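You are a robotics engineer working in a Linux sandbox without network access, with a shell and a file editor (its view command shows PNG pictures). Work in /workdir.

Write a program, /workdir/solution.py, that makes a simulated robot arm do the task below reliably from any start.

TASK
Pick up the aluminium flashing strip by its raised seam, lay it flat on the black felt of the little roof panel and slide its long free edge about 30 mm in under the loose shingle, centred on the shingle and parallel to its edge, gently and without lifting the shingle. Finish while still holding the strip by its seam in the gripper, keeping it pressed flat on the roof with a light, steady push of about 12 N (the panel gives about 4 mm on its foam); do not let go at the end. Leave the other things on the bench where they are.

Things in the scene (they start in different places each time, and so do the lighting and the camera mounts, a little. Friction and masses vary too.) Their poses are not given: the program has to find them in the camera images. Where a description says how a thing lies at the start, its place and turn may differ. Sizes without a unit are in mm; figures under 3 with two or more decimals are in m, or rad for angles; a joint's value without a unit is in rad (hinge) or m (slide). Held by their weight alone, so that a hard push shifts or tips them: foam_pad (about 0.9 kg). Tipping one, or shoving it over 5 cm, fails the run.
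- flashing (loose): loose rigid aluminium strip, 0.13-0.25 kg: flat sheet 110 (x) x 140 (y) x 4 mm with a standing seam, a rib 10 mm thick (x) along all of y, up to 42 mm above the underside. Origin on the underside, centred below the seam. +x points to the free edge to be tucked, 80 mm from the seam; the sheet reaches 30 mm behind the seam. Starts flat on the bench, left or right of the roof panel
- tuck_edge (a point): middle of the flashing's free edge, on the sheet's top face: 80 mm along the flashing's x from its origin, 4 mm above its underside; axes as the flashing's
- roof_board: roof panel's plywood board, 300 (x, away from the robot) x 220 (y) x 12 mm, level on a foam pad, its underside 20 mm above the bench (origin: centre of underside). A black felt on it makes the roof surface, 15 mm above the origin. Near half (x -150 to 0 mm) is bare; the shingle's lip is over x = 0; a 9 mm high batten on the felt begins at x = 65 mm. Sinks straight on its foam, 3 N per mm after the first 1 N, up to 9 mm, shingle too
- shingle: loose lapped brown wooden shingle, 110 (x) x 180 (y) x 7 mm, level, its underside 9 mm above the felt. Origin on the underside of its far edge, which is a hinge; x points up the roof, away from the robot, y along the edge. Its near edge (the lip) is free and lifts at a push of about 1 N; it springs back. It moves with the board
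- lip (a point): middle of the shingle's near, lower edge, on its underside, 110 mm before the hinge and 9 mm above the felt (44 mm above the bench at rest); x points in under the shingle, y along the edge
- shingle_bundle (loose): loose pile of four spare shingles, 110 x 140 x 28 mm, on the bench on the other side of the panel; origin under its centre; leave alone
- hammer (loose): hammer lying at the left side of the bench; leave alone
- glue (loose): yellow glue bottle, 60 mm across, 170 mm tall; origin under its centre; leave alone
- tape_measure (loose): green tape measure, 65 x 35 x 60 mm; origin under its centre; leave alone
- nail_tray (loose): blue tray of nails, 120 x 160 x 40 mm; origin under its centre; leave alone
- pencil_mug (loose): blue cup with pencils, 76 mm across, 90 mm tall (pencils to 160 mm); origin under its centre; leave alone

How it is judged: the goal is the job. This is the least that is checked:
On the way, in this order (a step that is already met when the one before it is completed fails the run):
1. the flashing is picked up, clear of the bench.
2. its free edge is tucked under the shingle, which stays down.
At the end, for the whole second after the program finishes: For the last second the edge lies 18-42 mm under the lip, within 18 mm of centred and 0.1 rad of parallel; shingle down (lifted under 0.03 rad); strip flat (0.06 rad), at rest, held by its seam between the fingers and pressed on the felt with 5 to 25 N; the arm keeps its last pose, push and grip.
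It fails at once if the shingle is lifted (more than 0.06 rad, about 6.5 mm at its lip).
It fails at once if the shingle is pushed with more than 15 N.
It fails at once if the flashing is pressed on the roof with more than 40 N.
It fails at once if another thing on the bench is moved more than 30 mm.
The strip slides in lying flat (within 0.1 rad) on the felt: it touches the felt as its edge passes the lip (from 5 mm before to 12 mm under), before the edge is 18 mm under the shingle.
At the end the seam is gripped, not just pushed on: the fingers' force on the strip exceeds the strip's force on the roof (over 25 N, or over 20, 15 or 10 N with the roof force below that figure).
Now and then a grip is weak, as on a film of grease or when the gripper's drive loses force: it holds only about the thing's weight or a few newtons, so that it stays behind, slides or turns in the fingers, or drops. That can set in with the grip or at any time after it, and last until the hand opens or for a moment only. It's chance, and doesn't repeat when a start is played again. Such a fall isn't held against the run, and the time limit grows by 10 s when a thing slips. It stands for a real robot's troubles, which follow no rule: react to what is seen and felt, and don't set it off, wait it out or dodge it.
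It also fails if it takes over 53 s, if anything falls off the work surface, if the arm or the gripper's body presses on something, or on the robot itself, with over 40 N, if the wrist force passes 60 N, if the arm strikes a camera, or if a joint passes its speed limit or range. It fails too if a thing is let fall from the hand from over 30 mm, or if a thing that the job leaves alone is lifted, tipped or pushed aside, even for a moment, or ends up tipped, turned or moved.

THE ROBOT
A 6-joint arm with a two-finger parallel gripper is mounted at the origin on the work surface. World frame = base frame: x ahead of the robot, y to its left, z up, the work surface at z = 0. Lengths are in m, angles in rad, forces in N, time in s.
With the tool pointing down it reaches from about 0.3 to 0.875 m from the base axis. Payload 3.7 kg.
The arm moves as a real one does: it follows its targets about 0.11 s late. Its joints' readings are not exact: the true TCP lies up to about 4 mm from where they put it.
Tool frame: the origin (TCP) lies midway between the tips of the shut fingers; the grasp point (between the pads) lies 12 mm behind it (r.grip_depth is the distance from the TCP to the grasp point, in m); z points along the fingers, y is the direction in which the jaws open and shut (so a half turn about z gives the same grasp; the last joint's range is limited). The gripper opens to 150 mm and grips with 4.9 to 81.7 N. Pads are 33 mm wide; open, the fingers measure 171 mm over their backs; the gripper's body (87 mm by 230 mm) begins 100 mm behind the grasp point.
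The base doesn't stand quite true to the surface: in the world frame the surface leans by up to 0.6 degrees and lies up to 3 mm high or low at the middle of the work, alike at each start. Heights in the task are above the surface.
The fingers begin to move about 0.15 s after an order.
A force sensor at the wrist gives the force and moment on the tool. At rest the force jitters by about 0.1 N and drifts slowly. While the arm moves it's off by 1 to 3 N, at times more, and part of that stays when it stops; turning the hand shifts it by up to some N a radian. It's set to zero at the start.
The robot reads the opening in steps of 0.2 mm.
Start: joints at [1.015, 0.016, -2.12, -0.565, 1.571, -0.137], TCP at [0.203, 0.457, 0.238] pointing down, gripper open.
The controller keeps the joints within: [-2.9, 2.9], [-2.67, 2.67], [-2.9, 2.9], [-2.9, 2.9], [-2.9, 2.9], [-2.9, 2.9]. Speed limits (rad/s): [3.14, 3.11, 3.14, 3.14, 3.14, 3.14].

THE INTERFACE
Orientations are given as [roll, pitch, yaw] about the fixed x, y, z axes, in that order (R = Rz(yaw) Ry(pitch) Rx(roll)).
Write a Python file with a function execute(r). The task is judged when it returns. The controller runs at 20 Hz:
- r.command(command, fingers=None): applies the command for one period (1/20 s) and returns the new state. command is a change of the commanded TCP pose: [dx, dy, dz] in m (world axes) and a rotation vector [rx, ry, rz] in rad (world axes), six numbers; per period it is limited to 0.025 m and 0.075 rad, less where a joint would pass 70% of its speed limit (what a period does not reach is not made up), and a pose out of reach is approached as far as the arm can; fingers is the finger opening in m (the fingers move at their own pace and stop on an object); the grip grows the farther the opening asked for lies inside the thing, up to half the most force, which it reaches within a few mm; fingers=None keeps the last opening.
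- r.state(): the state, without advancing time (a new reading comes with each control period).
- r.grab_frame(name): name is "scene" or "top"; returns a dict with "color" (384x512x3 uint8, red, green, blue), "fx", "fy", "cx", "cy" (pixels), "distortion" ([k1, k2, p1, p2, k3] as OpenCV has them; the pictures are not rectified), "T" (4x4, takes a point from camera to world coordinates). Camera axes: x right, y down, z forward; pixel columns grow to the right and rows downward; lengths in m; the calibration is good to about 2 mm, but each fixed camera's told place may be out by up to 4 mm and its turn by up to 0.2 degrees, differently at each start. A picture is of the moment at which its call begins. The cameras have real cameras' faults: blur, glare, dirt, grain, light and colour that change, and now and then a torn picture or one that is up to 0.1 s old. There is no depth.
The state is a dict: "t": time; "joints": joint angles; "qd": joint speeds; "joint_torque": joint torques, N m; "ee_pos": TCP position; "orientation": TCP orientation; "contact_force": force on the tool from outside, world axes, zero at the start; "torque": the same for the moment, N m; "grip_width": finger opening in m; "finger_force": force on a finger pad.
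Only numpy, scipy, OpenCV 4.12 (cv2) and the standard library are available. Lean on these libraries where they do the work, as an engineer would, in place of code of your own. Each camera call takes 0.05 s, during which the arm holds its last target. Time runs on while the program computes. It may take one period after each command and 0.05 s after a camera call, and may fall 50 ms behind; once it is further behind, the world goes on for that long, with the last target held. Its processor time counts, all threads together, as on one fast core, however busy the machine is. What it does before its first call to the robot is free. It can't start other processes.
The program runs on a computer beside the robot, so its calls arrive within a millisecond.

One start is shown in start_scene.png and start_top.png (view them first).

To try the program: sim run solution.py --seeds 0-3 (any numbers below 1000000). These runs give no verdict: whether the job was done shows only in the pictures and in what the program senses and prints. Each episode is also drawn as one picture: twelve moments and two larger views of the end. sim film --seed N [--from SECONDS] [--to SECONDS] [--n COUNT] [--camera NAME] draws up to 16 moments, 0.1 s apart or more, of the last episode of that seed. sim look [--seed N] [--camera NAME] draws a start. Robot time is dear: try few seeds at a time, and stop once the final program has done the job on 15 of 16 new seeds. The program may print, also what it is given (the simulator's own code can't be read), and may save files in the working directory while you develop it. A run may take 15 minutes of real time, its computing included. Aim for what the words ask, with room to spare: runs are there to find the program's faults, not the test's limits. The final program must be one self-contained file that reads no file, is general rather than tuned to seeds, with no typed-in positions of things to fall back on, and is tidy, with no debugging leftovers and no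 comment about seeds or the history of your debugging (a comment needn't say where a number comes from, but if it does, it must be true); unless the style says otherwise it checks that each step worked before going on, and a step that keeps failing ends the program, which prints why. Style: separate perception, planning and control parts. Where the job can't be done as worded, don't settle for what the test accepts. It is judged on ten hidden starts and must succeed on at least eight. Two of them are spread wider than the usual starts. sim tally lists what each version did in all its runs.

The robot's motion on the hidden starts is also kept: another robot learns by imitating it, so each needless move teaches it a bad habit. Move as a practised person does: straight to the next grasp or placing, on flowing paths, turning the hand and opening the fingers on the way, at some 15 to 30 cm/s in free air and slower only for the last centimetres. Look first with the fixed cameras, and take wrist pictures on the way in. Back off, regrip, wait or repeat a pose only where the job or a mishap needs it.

View /workdir/start_scene.png

View /workdir/start_top.png

```bash
cd /workdir; ls -la; sim --help; nproc; python3 -c "import numpy,scipy,cv2;print(numpy.__version__,scipy.__version__,cv2.__version__)"
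```

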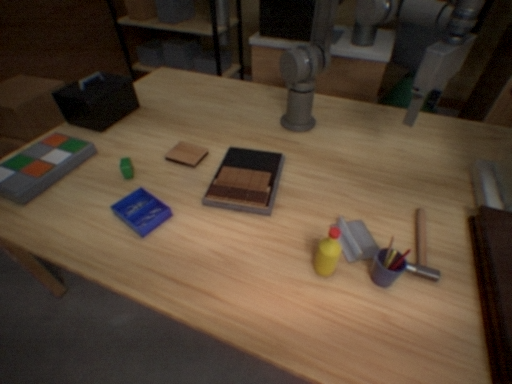

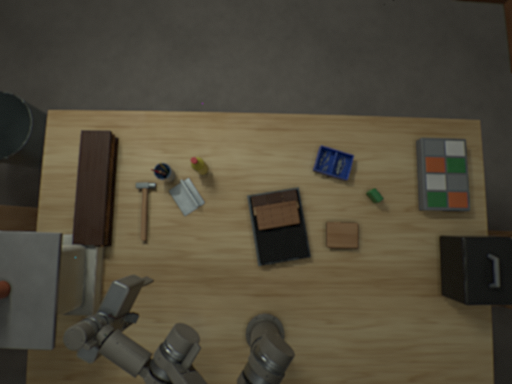

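```text
total 488
drwxr-xr-x  3 agent agent   4096 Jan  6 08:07 .
drwxr-xr-x 23 root  root    4096 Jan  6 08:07 ..
drwxr-xr-x  2 agent agent   4096 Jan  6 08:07 pics
-rw-r--r--  1 agent agent 267357 Jan  1  1970 start_scene.png
-rw-r--r--  1 agent agent 216373 Jan  1  1970 start_top.png
usage: sim [-h] {run,look,film,tally} ...

positional arguments:
  {run,look,film,tally}

options:
  -h, --help            show this help message and exit
4
2.3.5 1.16.1 4.12.0
```

```bash
cd /workdir; sim run --help; sim look --help; sim film --help; sim tally; ls pics
cat > probe.py <<'E'
import numpy as np, pickle, os, time
def execute(r):
    s=r.state(); print(s, r.grip_depth, [a for a in dir(r) if not a.startswith('_')])
    fr=[]
    for i in range(4):
        for n in ("top","scene"):
            f=r.grab_frame(n); f=dict(f); f['name']=n; fr.append(f)
    for f in fr[:2]: print({k:v for k,v in f.items() if k!='color'})
    os.makedirs('data',exist_ok=True)
    pickle.dump(fr,open('data/f_%d.pkl'%(time.time()*1000),'wb'))
E
sim run probe.py --seeds 0-1; ls . data pics
```

```text
usage: sim run [-h] [--seeds SEEDS] [--film] program

positional arguments:
  program

options:
  -h, --help     show this help message and exit
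  --seeds SEEDS
  --film
usage: sim look [-h] [--seed SEED] [--camera CAMERA]

options:
  -h, --help       show this help message and exit
  --seed SEED
  --camera CAMERA
usage: sim film [-h] [--seed SEED] [--from START] [--to STOP] [--n N]
                [--camera CAMERA]

options:
  -h, --help       show this help message and exit
  --seed SEED
  --from START
  --to STOP
  --n N
  --camera CAMERA
no runs yet
seed 0: ran (1.7 s)
  peaks (forces smoothed over 0.04 s; joint_speed as a share of its limit): {'wrist_N': 0.03, 'joint_speed': 0.0}
  printed:
    {'t': 0.0, 'joints': array([ 1.01518293,  0.01617335, -2.11960522, -0.56426723,  1.57080127,
           -0.13684768]), 'qd': array([ 0.00101212, -0.00276774, -0.00225083, -0.0009467 , -0.0011119 ,
            0.00016124]), 'joint_torque': array([-3.89658836e-02, -2.09893336e+01,  1.82760092e+01, -4.77672092e+00,
           -6.72295789e-03,  6.72078654e-03]), 'ee_pos': array([0.20322595, 0.45665151, 0.23829401]), 'orientation': array([-3.14149021e+00,  7.07655739e-04,  1.15203065e+00]), 'contact_force': array([0., 0., 0.]), 'torque': array([-8.15529411e-05, -1.14747594e-03,  6.94120127e-04]), 'finger_force': 0.0, 'grip_width': 0.14994} 0.0115 ['MotionError', 'command', 'grab_frame', 'grip_depth', 'state']
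    {'fx': 267.2, 'fy': 267.2, 'cx': 264.4142857142857, 'cy': 198.35714285714286, 'distortion': array([-0.0295,  0.    ,  0.    ,  0.    ,  0.    ]), 'T': array([[ 0.01251084, -0.99591567,  0.08941728,  0.47609506],
           [-0.99991844, -0.01269041, -0.00143996,  0.02361468],
           [ 0.00256883, -0.08939198, -0.99599321,  1.20659208],
           [ 0.        ,  0.        ,  0.        ,  1.        ]]), 'name': 'top'}
    {'fx': 279.46666666666664, 'fy': 279.46666666666664, 'cx': 258.61466666666666, 'cy': 194.7, 'distortion': array([0., 0., 0., 0., 0.]), 'T': array([[-0.36718918,  0.66670651, -0.64859427,  1.17597237],
           [ 0.93013587,  0.26648929, -0.25264743,  0.25259286],
           [ 0.00440174, -0.6960502 , -0.71797963,  0.71608688],
           [ 0.        ,  0.        ,  0.        ,  1.        ]]), 'name': 'scene'}
seed 1: ran (1.7 s)
  peaks (forces smoothed over 0.04 s; joint_speed as a share of its limit): {'wrist_N': 0.03, 'joint_speed': 0.0}
  printed:
    {'t': 0.0, 'joints': array([ 1.01520512,  0.01619368, -2.11963617, -0.56428931,  1.57080754,
           -0.13678899]), 'qd': array([-0.00033867, -0.00181552, -0.00196273, -0.00021502,  0.00264695,
            0.00186563]), 'joint_torque': array([-3.53799087e-02, -2.10110180e+01,  1.82841936e+01, -4.77426514e+00,
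            1.15503722e-02,  1.55054443e-02]), 'ee_pos': array([0.2032098 , 0.45664962, 0.23827352]), 'orientation': array([-3.14148006e+00,  7.35726438e-04,  1.15199415e+00]), 'contact_force': array([0., 0., 0.]), 'torque': array([0.0132999 , 0.00886609, 0.00501155]), 'finger_force': 0.0, 'grip_width': 0.14994} 0.0115 ['MotionError', 'command', 'grab_frame', 'grip_depth', 'state']
    {'fx': 267.2, 'fy': 267.2, 'cx': 264.4142857142857, 'cy': 198.35714285714286, 'distortion': array([-0.0295,  0.    ,  0.    ,  0.    ,  0.    ]), 'T': array([[ 0.01431384, -0.99560547,  0.09254657,  0.47786459],
           [-0.99945639, -0.01699521, -0.02825027,  0.04348517],
           [ 0.02969897, -0.0920919 , -0.99530752,  1.19000016],
           [ 0.        ,  0.        ,  0.        ,  1.        ]]), 'name': 'top'}
    {'fx': 279.46666666666664, 'fy': 279.46666666666664, 'cx': 258.61466666666666, 'cy': 194.7, 'distortion': array([0., 0., 0., 0., 0.]), 'T': array([[-0.39868488,  0.68135927, -0.6138403 ,  1.15926702],
           [ 0.91695259,  0.28466216, -0.27958074,  0.27276392],
           [-0.01575782, -0.67432707, -0.73826465,  0.71844298],
           [ 0.        ,  0.        ,  0.        ,  1.        ]]), 'name': 'scene'}
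2 run
.:
data
pics
probe.py
start_scene.png
start_top.png

data:
f_1799222900466.pkl
f_1799222900521.pkl

pics:
```

```bash
cd /workdir; sed -i '/print/d' probe.py; sed -i 's/    fr=\[\]/    fr=[]/' probe.py; cat probe.py; sim run probe.py --seeds 2-19 | grep -c ran; sim look --seed 2; ls data pics
python3 - <<'E'
import glob,os
for i,f in enumerate(sorted(glob.glob('data/f_*.pkl'))): print(f)
E
```

```text
import numpy as np, pickle, os, time
def execute(r):
    fr=[]
    for i in range(4):
        for n in ("top","scene"):
            f=r.grab_frame(n); f=dict(f); f['name']=n; fr.append(f)
    os.makedirs('data',exist_ok=True)
    pickle.dump(fr,open('data/f_%d.pkl'%(time.time()*1000),'wb'))
18
picture: /workdir/pics/look_1.png
data:
f_1799222900466.pkl
f_1799222900521.pkl
f_1799222909503.pkl
f_1799222909527.pkl
f_1799222909644.pkl
f_1799222909647.pkl
f_1799222913599.pkl
f_1799222913731.pkl
f_1799222913755.pkl
f_1799222914007.pkl
f_1799222917820.pkl
f_1799222917922.pkl
f_1799222917932.pkl
f_1799222918575.pkl
f_1799222921979.pkl
f_1799222922337.pkl
f_1799222922440.pkl
f_1799222923168.pkl
f_1799222925301.pkl
f_1799222925646.pkl

pics:
look_1.png
data/f_1799222900466.pkl
data/f_1799222900521.pkl
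data/f_1799222909503.pkl
data/f_1799222909527.pkl
data/f_1799222909644.pkl
data/f_1799222909647.pkl
data/f_1799222913599.pkl
data/f_1799222913731.pkl
data/f_1799222913755.pkl
data/f_1799222914007.pkl
data/f_1799222917820.pkl
data/f_1799222917922.pkl
data/f_1799222917932.pkl
data/f_1799222918575.pkl
data/f_1799222921979.pkl
data/f_1799222922337.pkl
data/f_1799222922440.pkl
data/f_1799222923168.pkl
data/f_1799222925301.pkl
data/f_1799222925646.pkl
```

```bash
cd /workdir; cat > dv.py <<'E'
import glob,pickle,numpy as np,cv2
F=[pickle.load(open(f,'rb')) for f in sorted(glob.glob('data/f_*.pkl'))]
def ortho(f,z=0.0,res=0.002,x=(0.2,0.95),y=(-0.6,0.6),img=None):
    xs=np.arange(x[1],x[0],-res);ys=np.arange(y[1],y[0],-res)
    X,Y=np.meshgrid(xs,ys,indexing='ij');P=np.stack([X,Y,X*0+z],-1)
    T=f['T'];c=(P-T[:3,3])@T[:3,:3];u=c[...,:2]/c[...,2:];u=u*(1+f['distortion'][0]*(u**2).sum(-1,keepdims=True))
    return cv2.remap(f['color'] if img is None else img,(u[...,0]*f['fx']+f['cx']).astype('f4'),(u[...,1]*f['fy']+f['cy']).astype('f4'),cv2.INTER_CUBIC)
def save(n,im): cv2.imwrite(n,im[...,::-1])
if __name__=='__main__':
    for k,nm in enumerate(['top','scene']):
        save(f'pics/all_{nm}.png',np.vstack([np.hstack([F[i*4+j][k]['color'] for j in range(4)]) for i in range(5)]))
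E
python3 dv.py
```

View /workdir/pics/all_top.png

View /workdir/pics/all_scene.png

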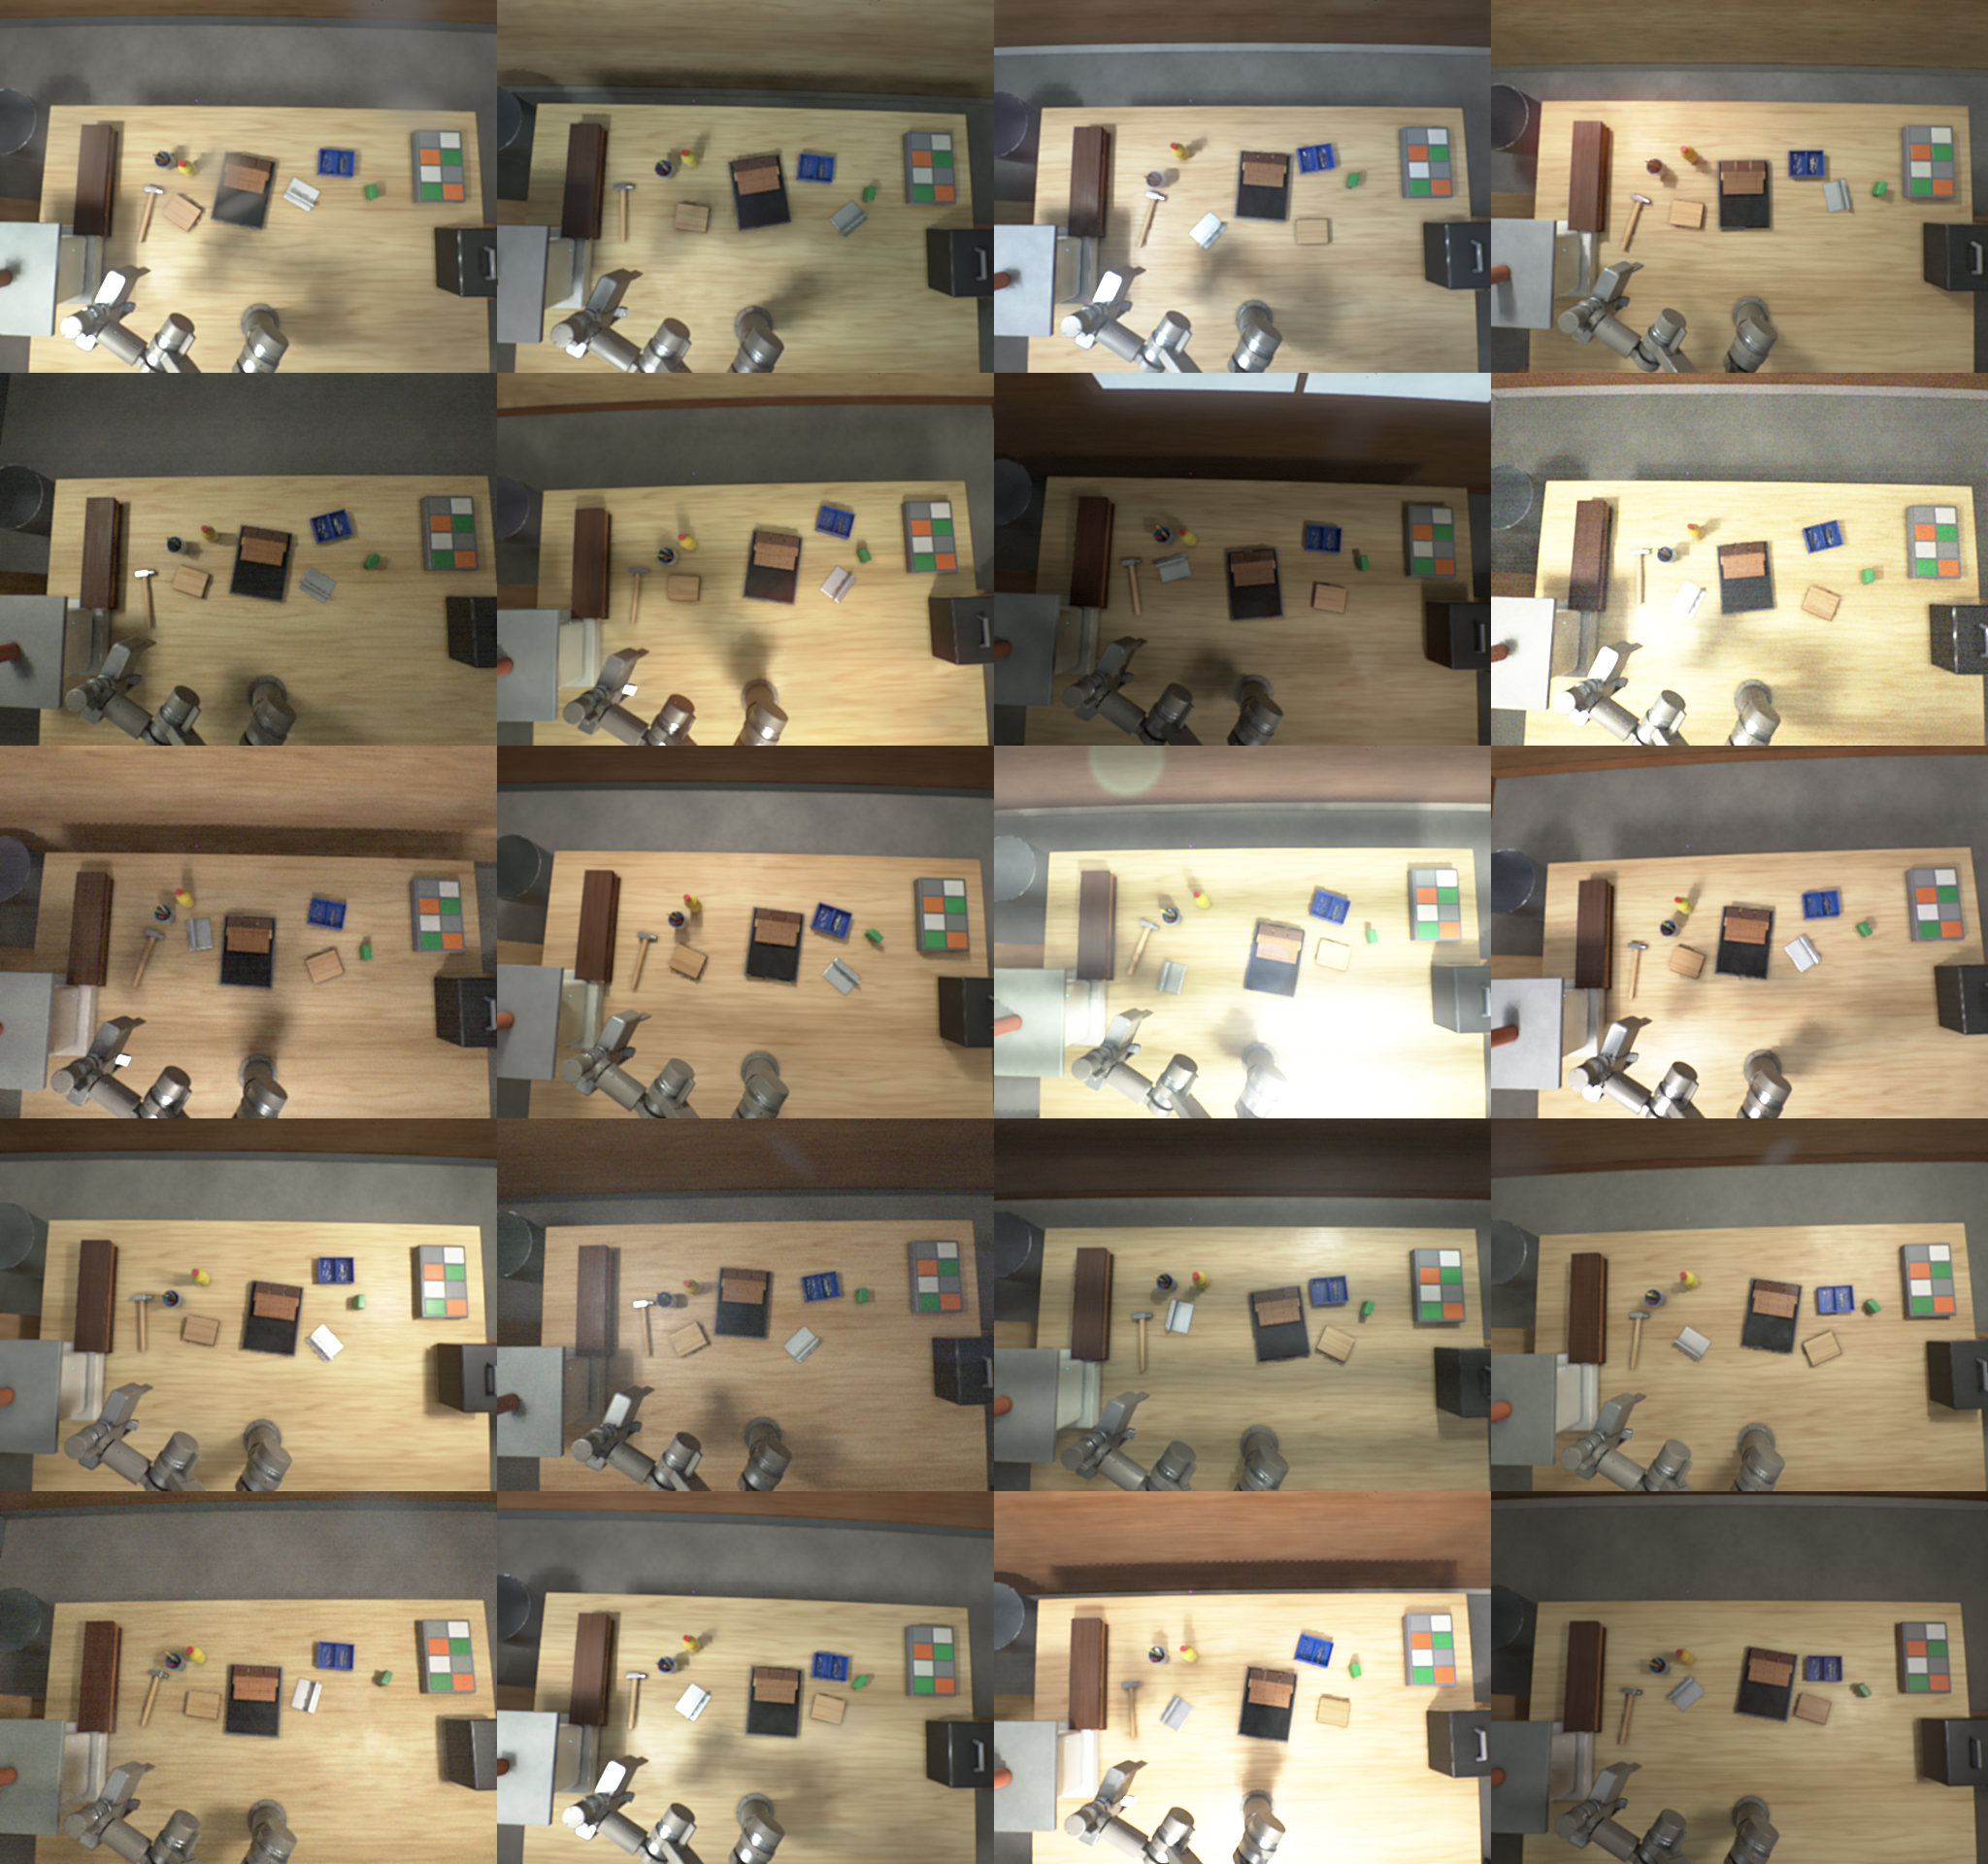

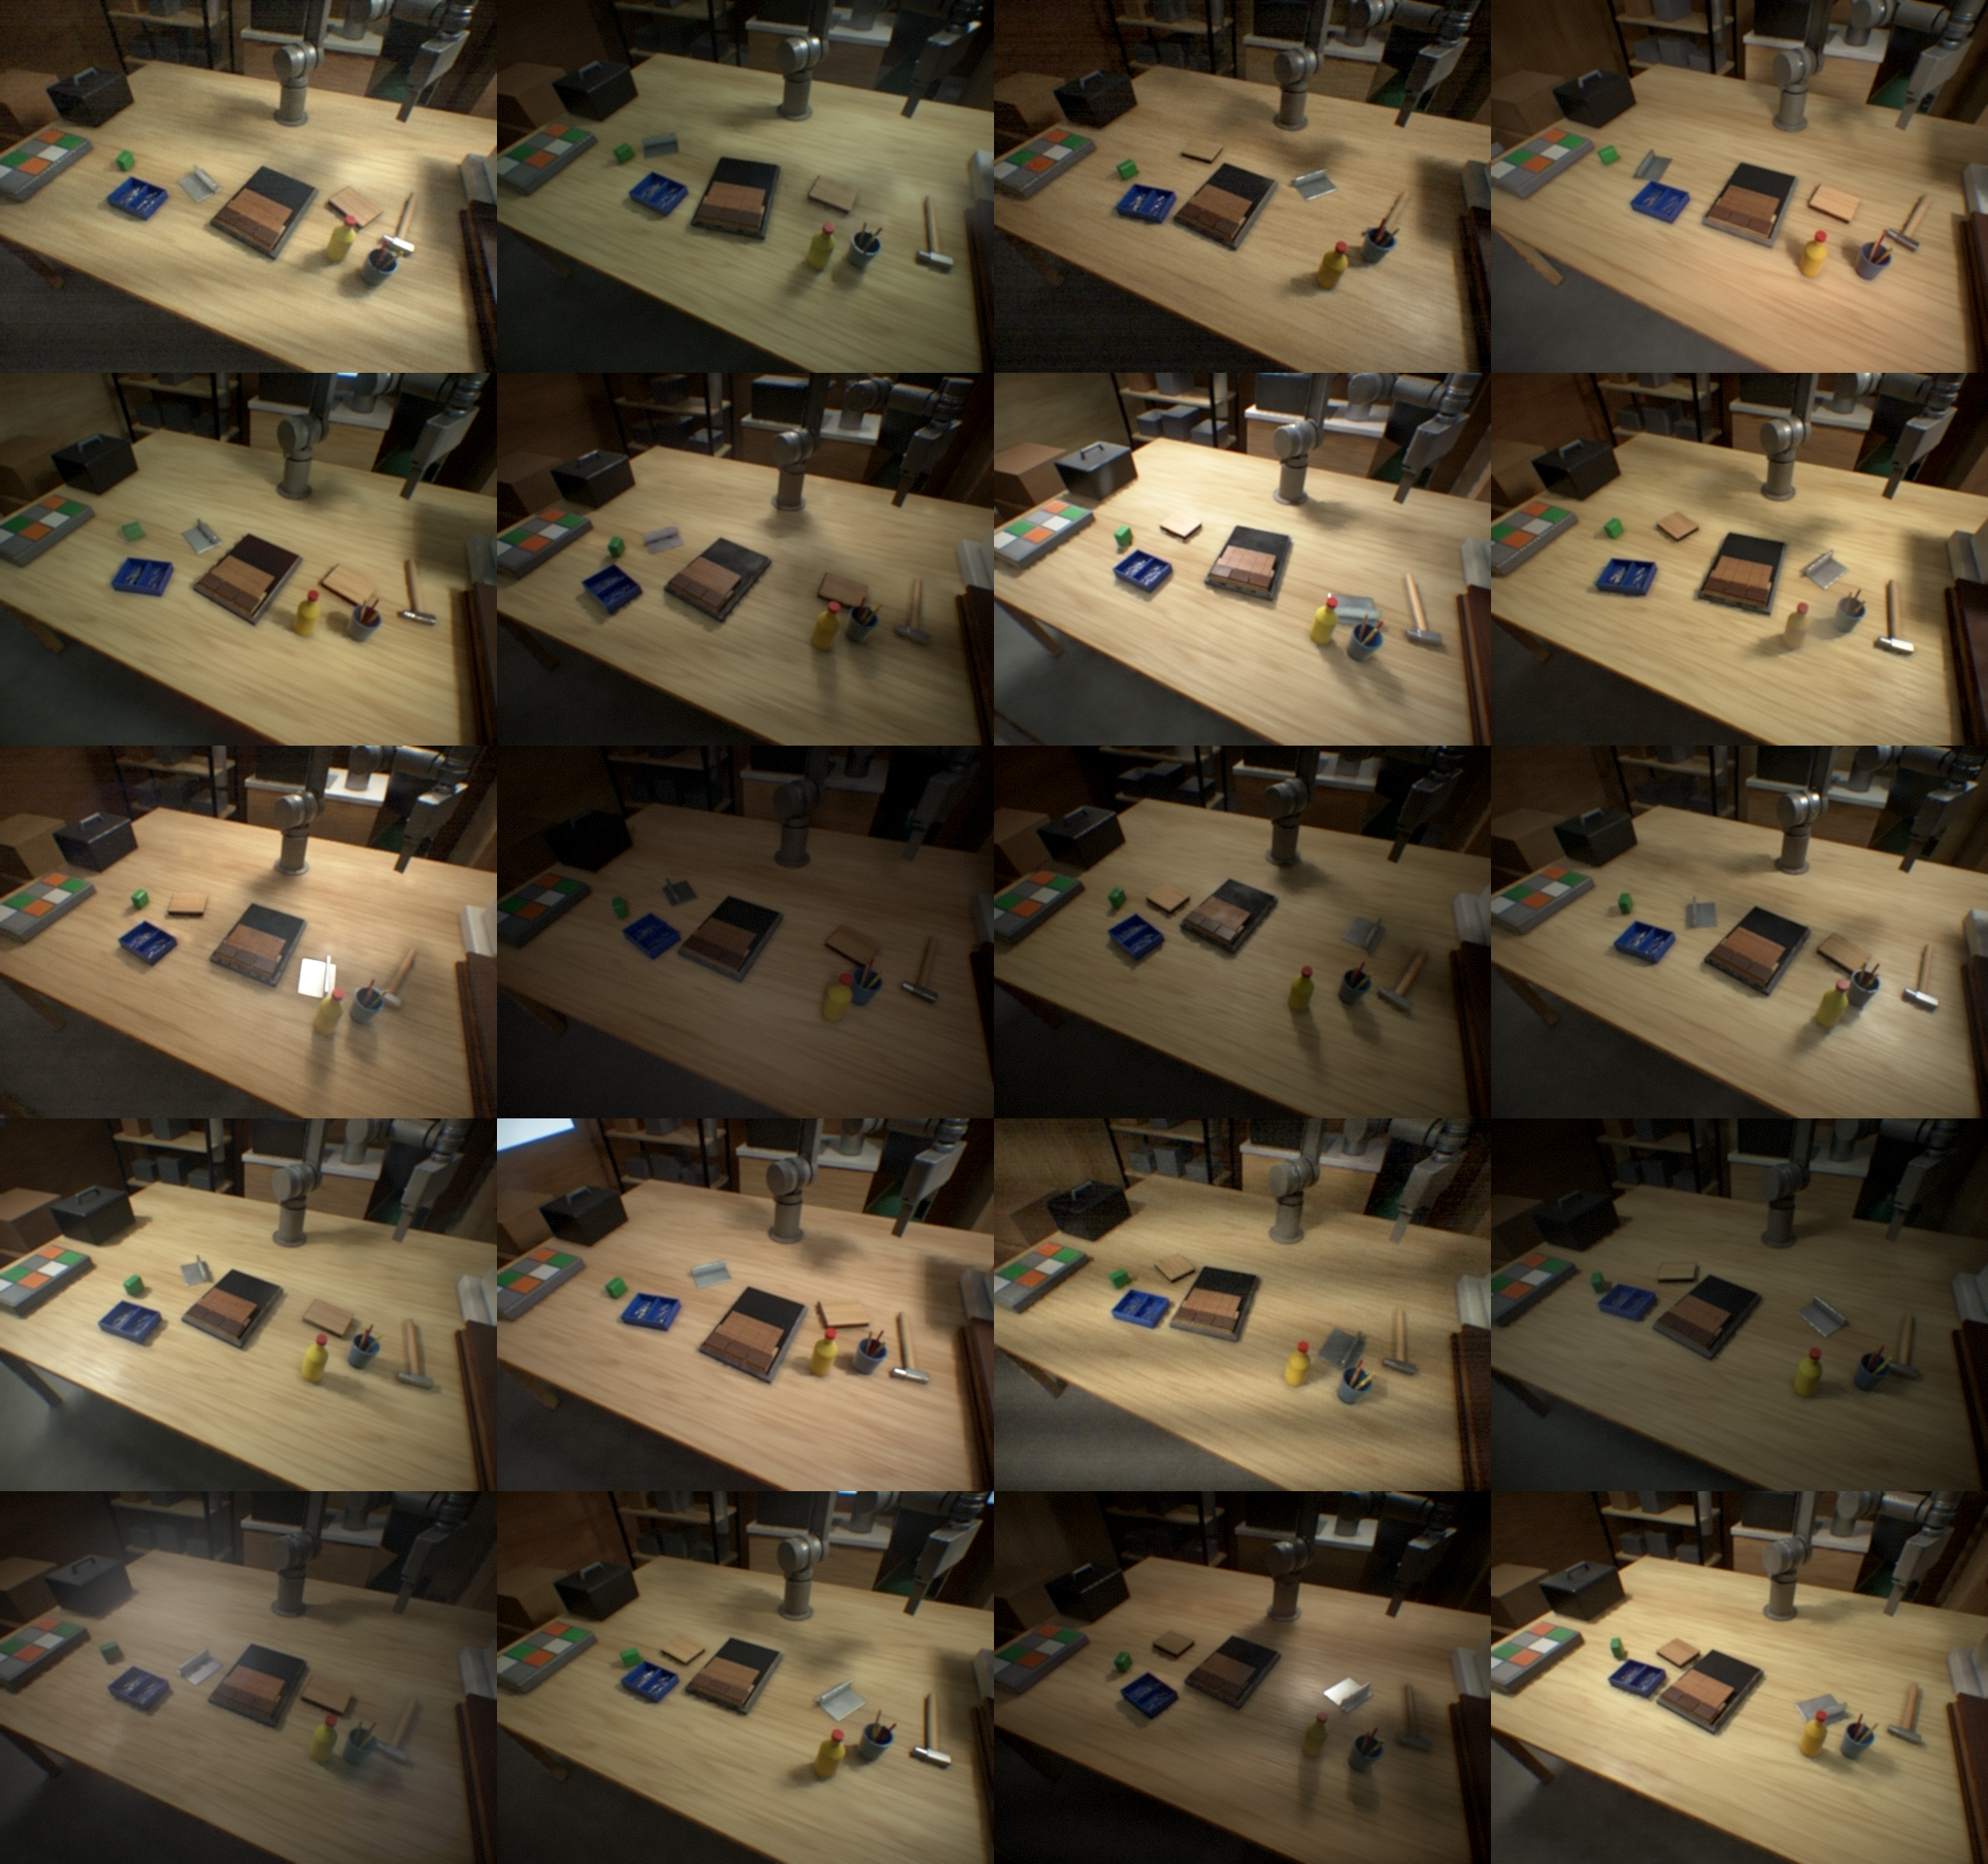

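```bash
cd /workdir; cat > v1.py <<'E'
from dv import *
import sys
def avg(fr,k): return np.mean([f['color'] for f in fr[k::2]],0).astype('f4')
def norm(im): return np.clip(im*(190/np.median(im.max(-1))),0,255).astype('u1')
for p in range(2):
  rows=[]
  for i in range(p*10,p*10+10):
    rows.append(np.hstack([norm(ortho(F[i][k],0.004,0.0025,(0.28,0.9),(-0.6,0.6),avg(F[i],k))) for k in range(2)]))
  save(f'pics/o{p}.png',np.vstack([np.hstack(rows[j:j+2]) for j in range(0,10,2)]))
E
python3 v1.py
```

View /workdir/pics/o0.png

View /workdir/pics/o1.png

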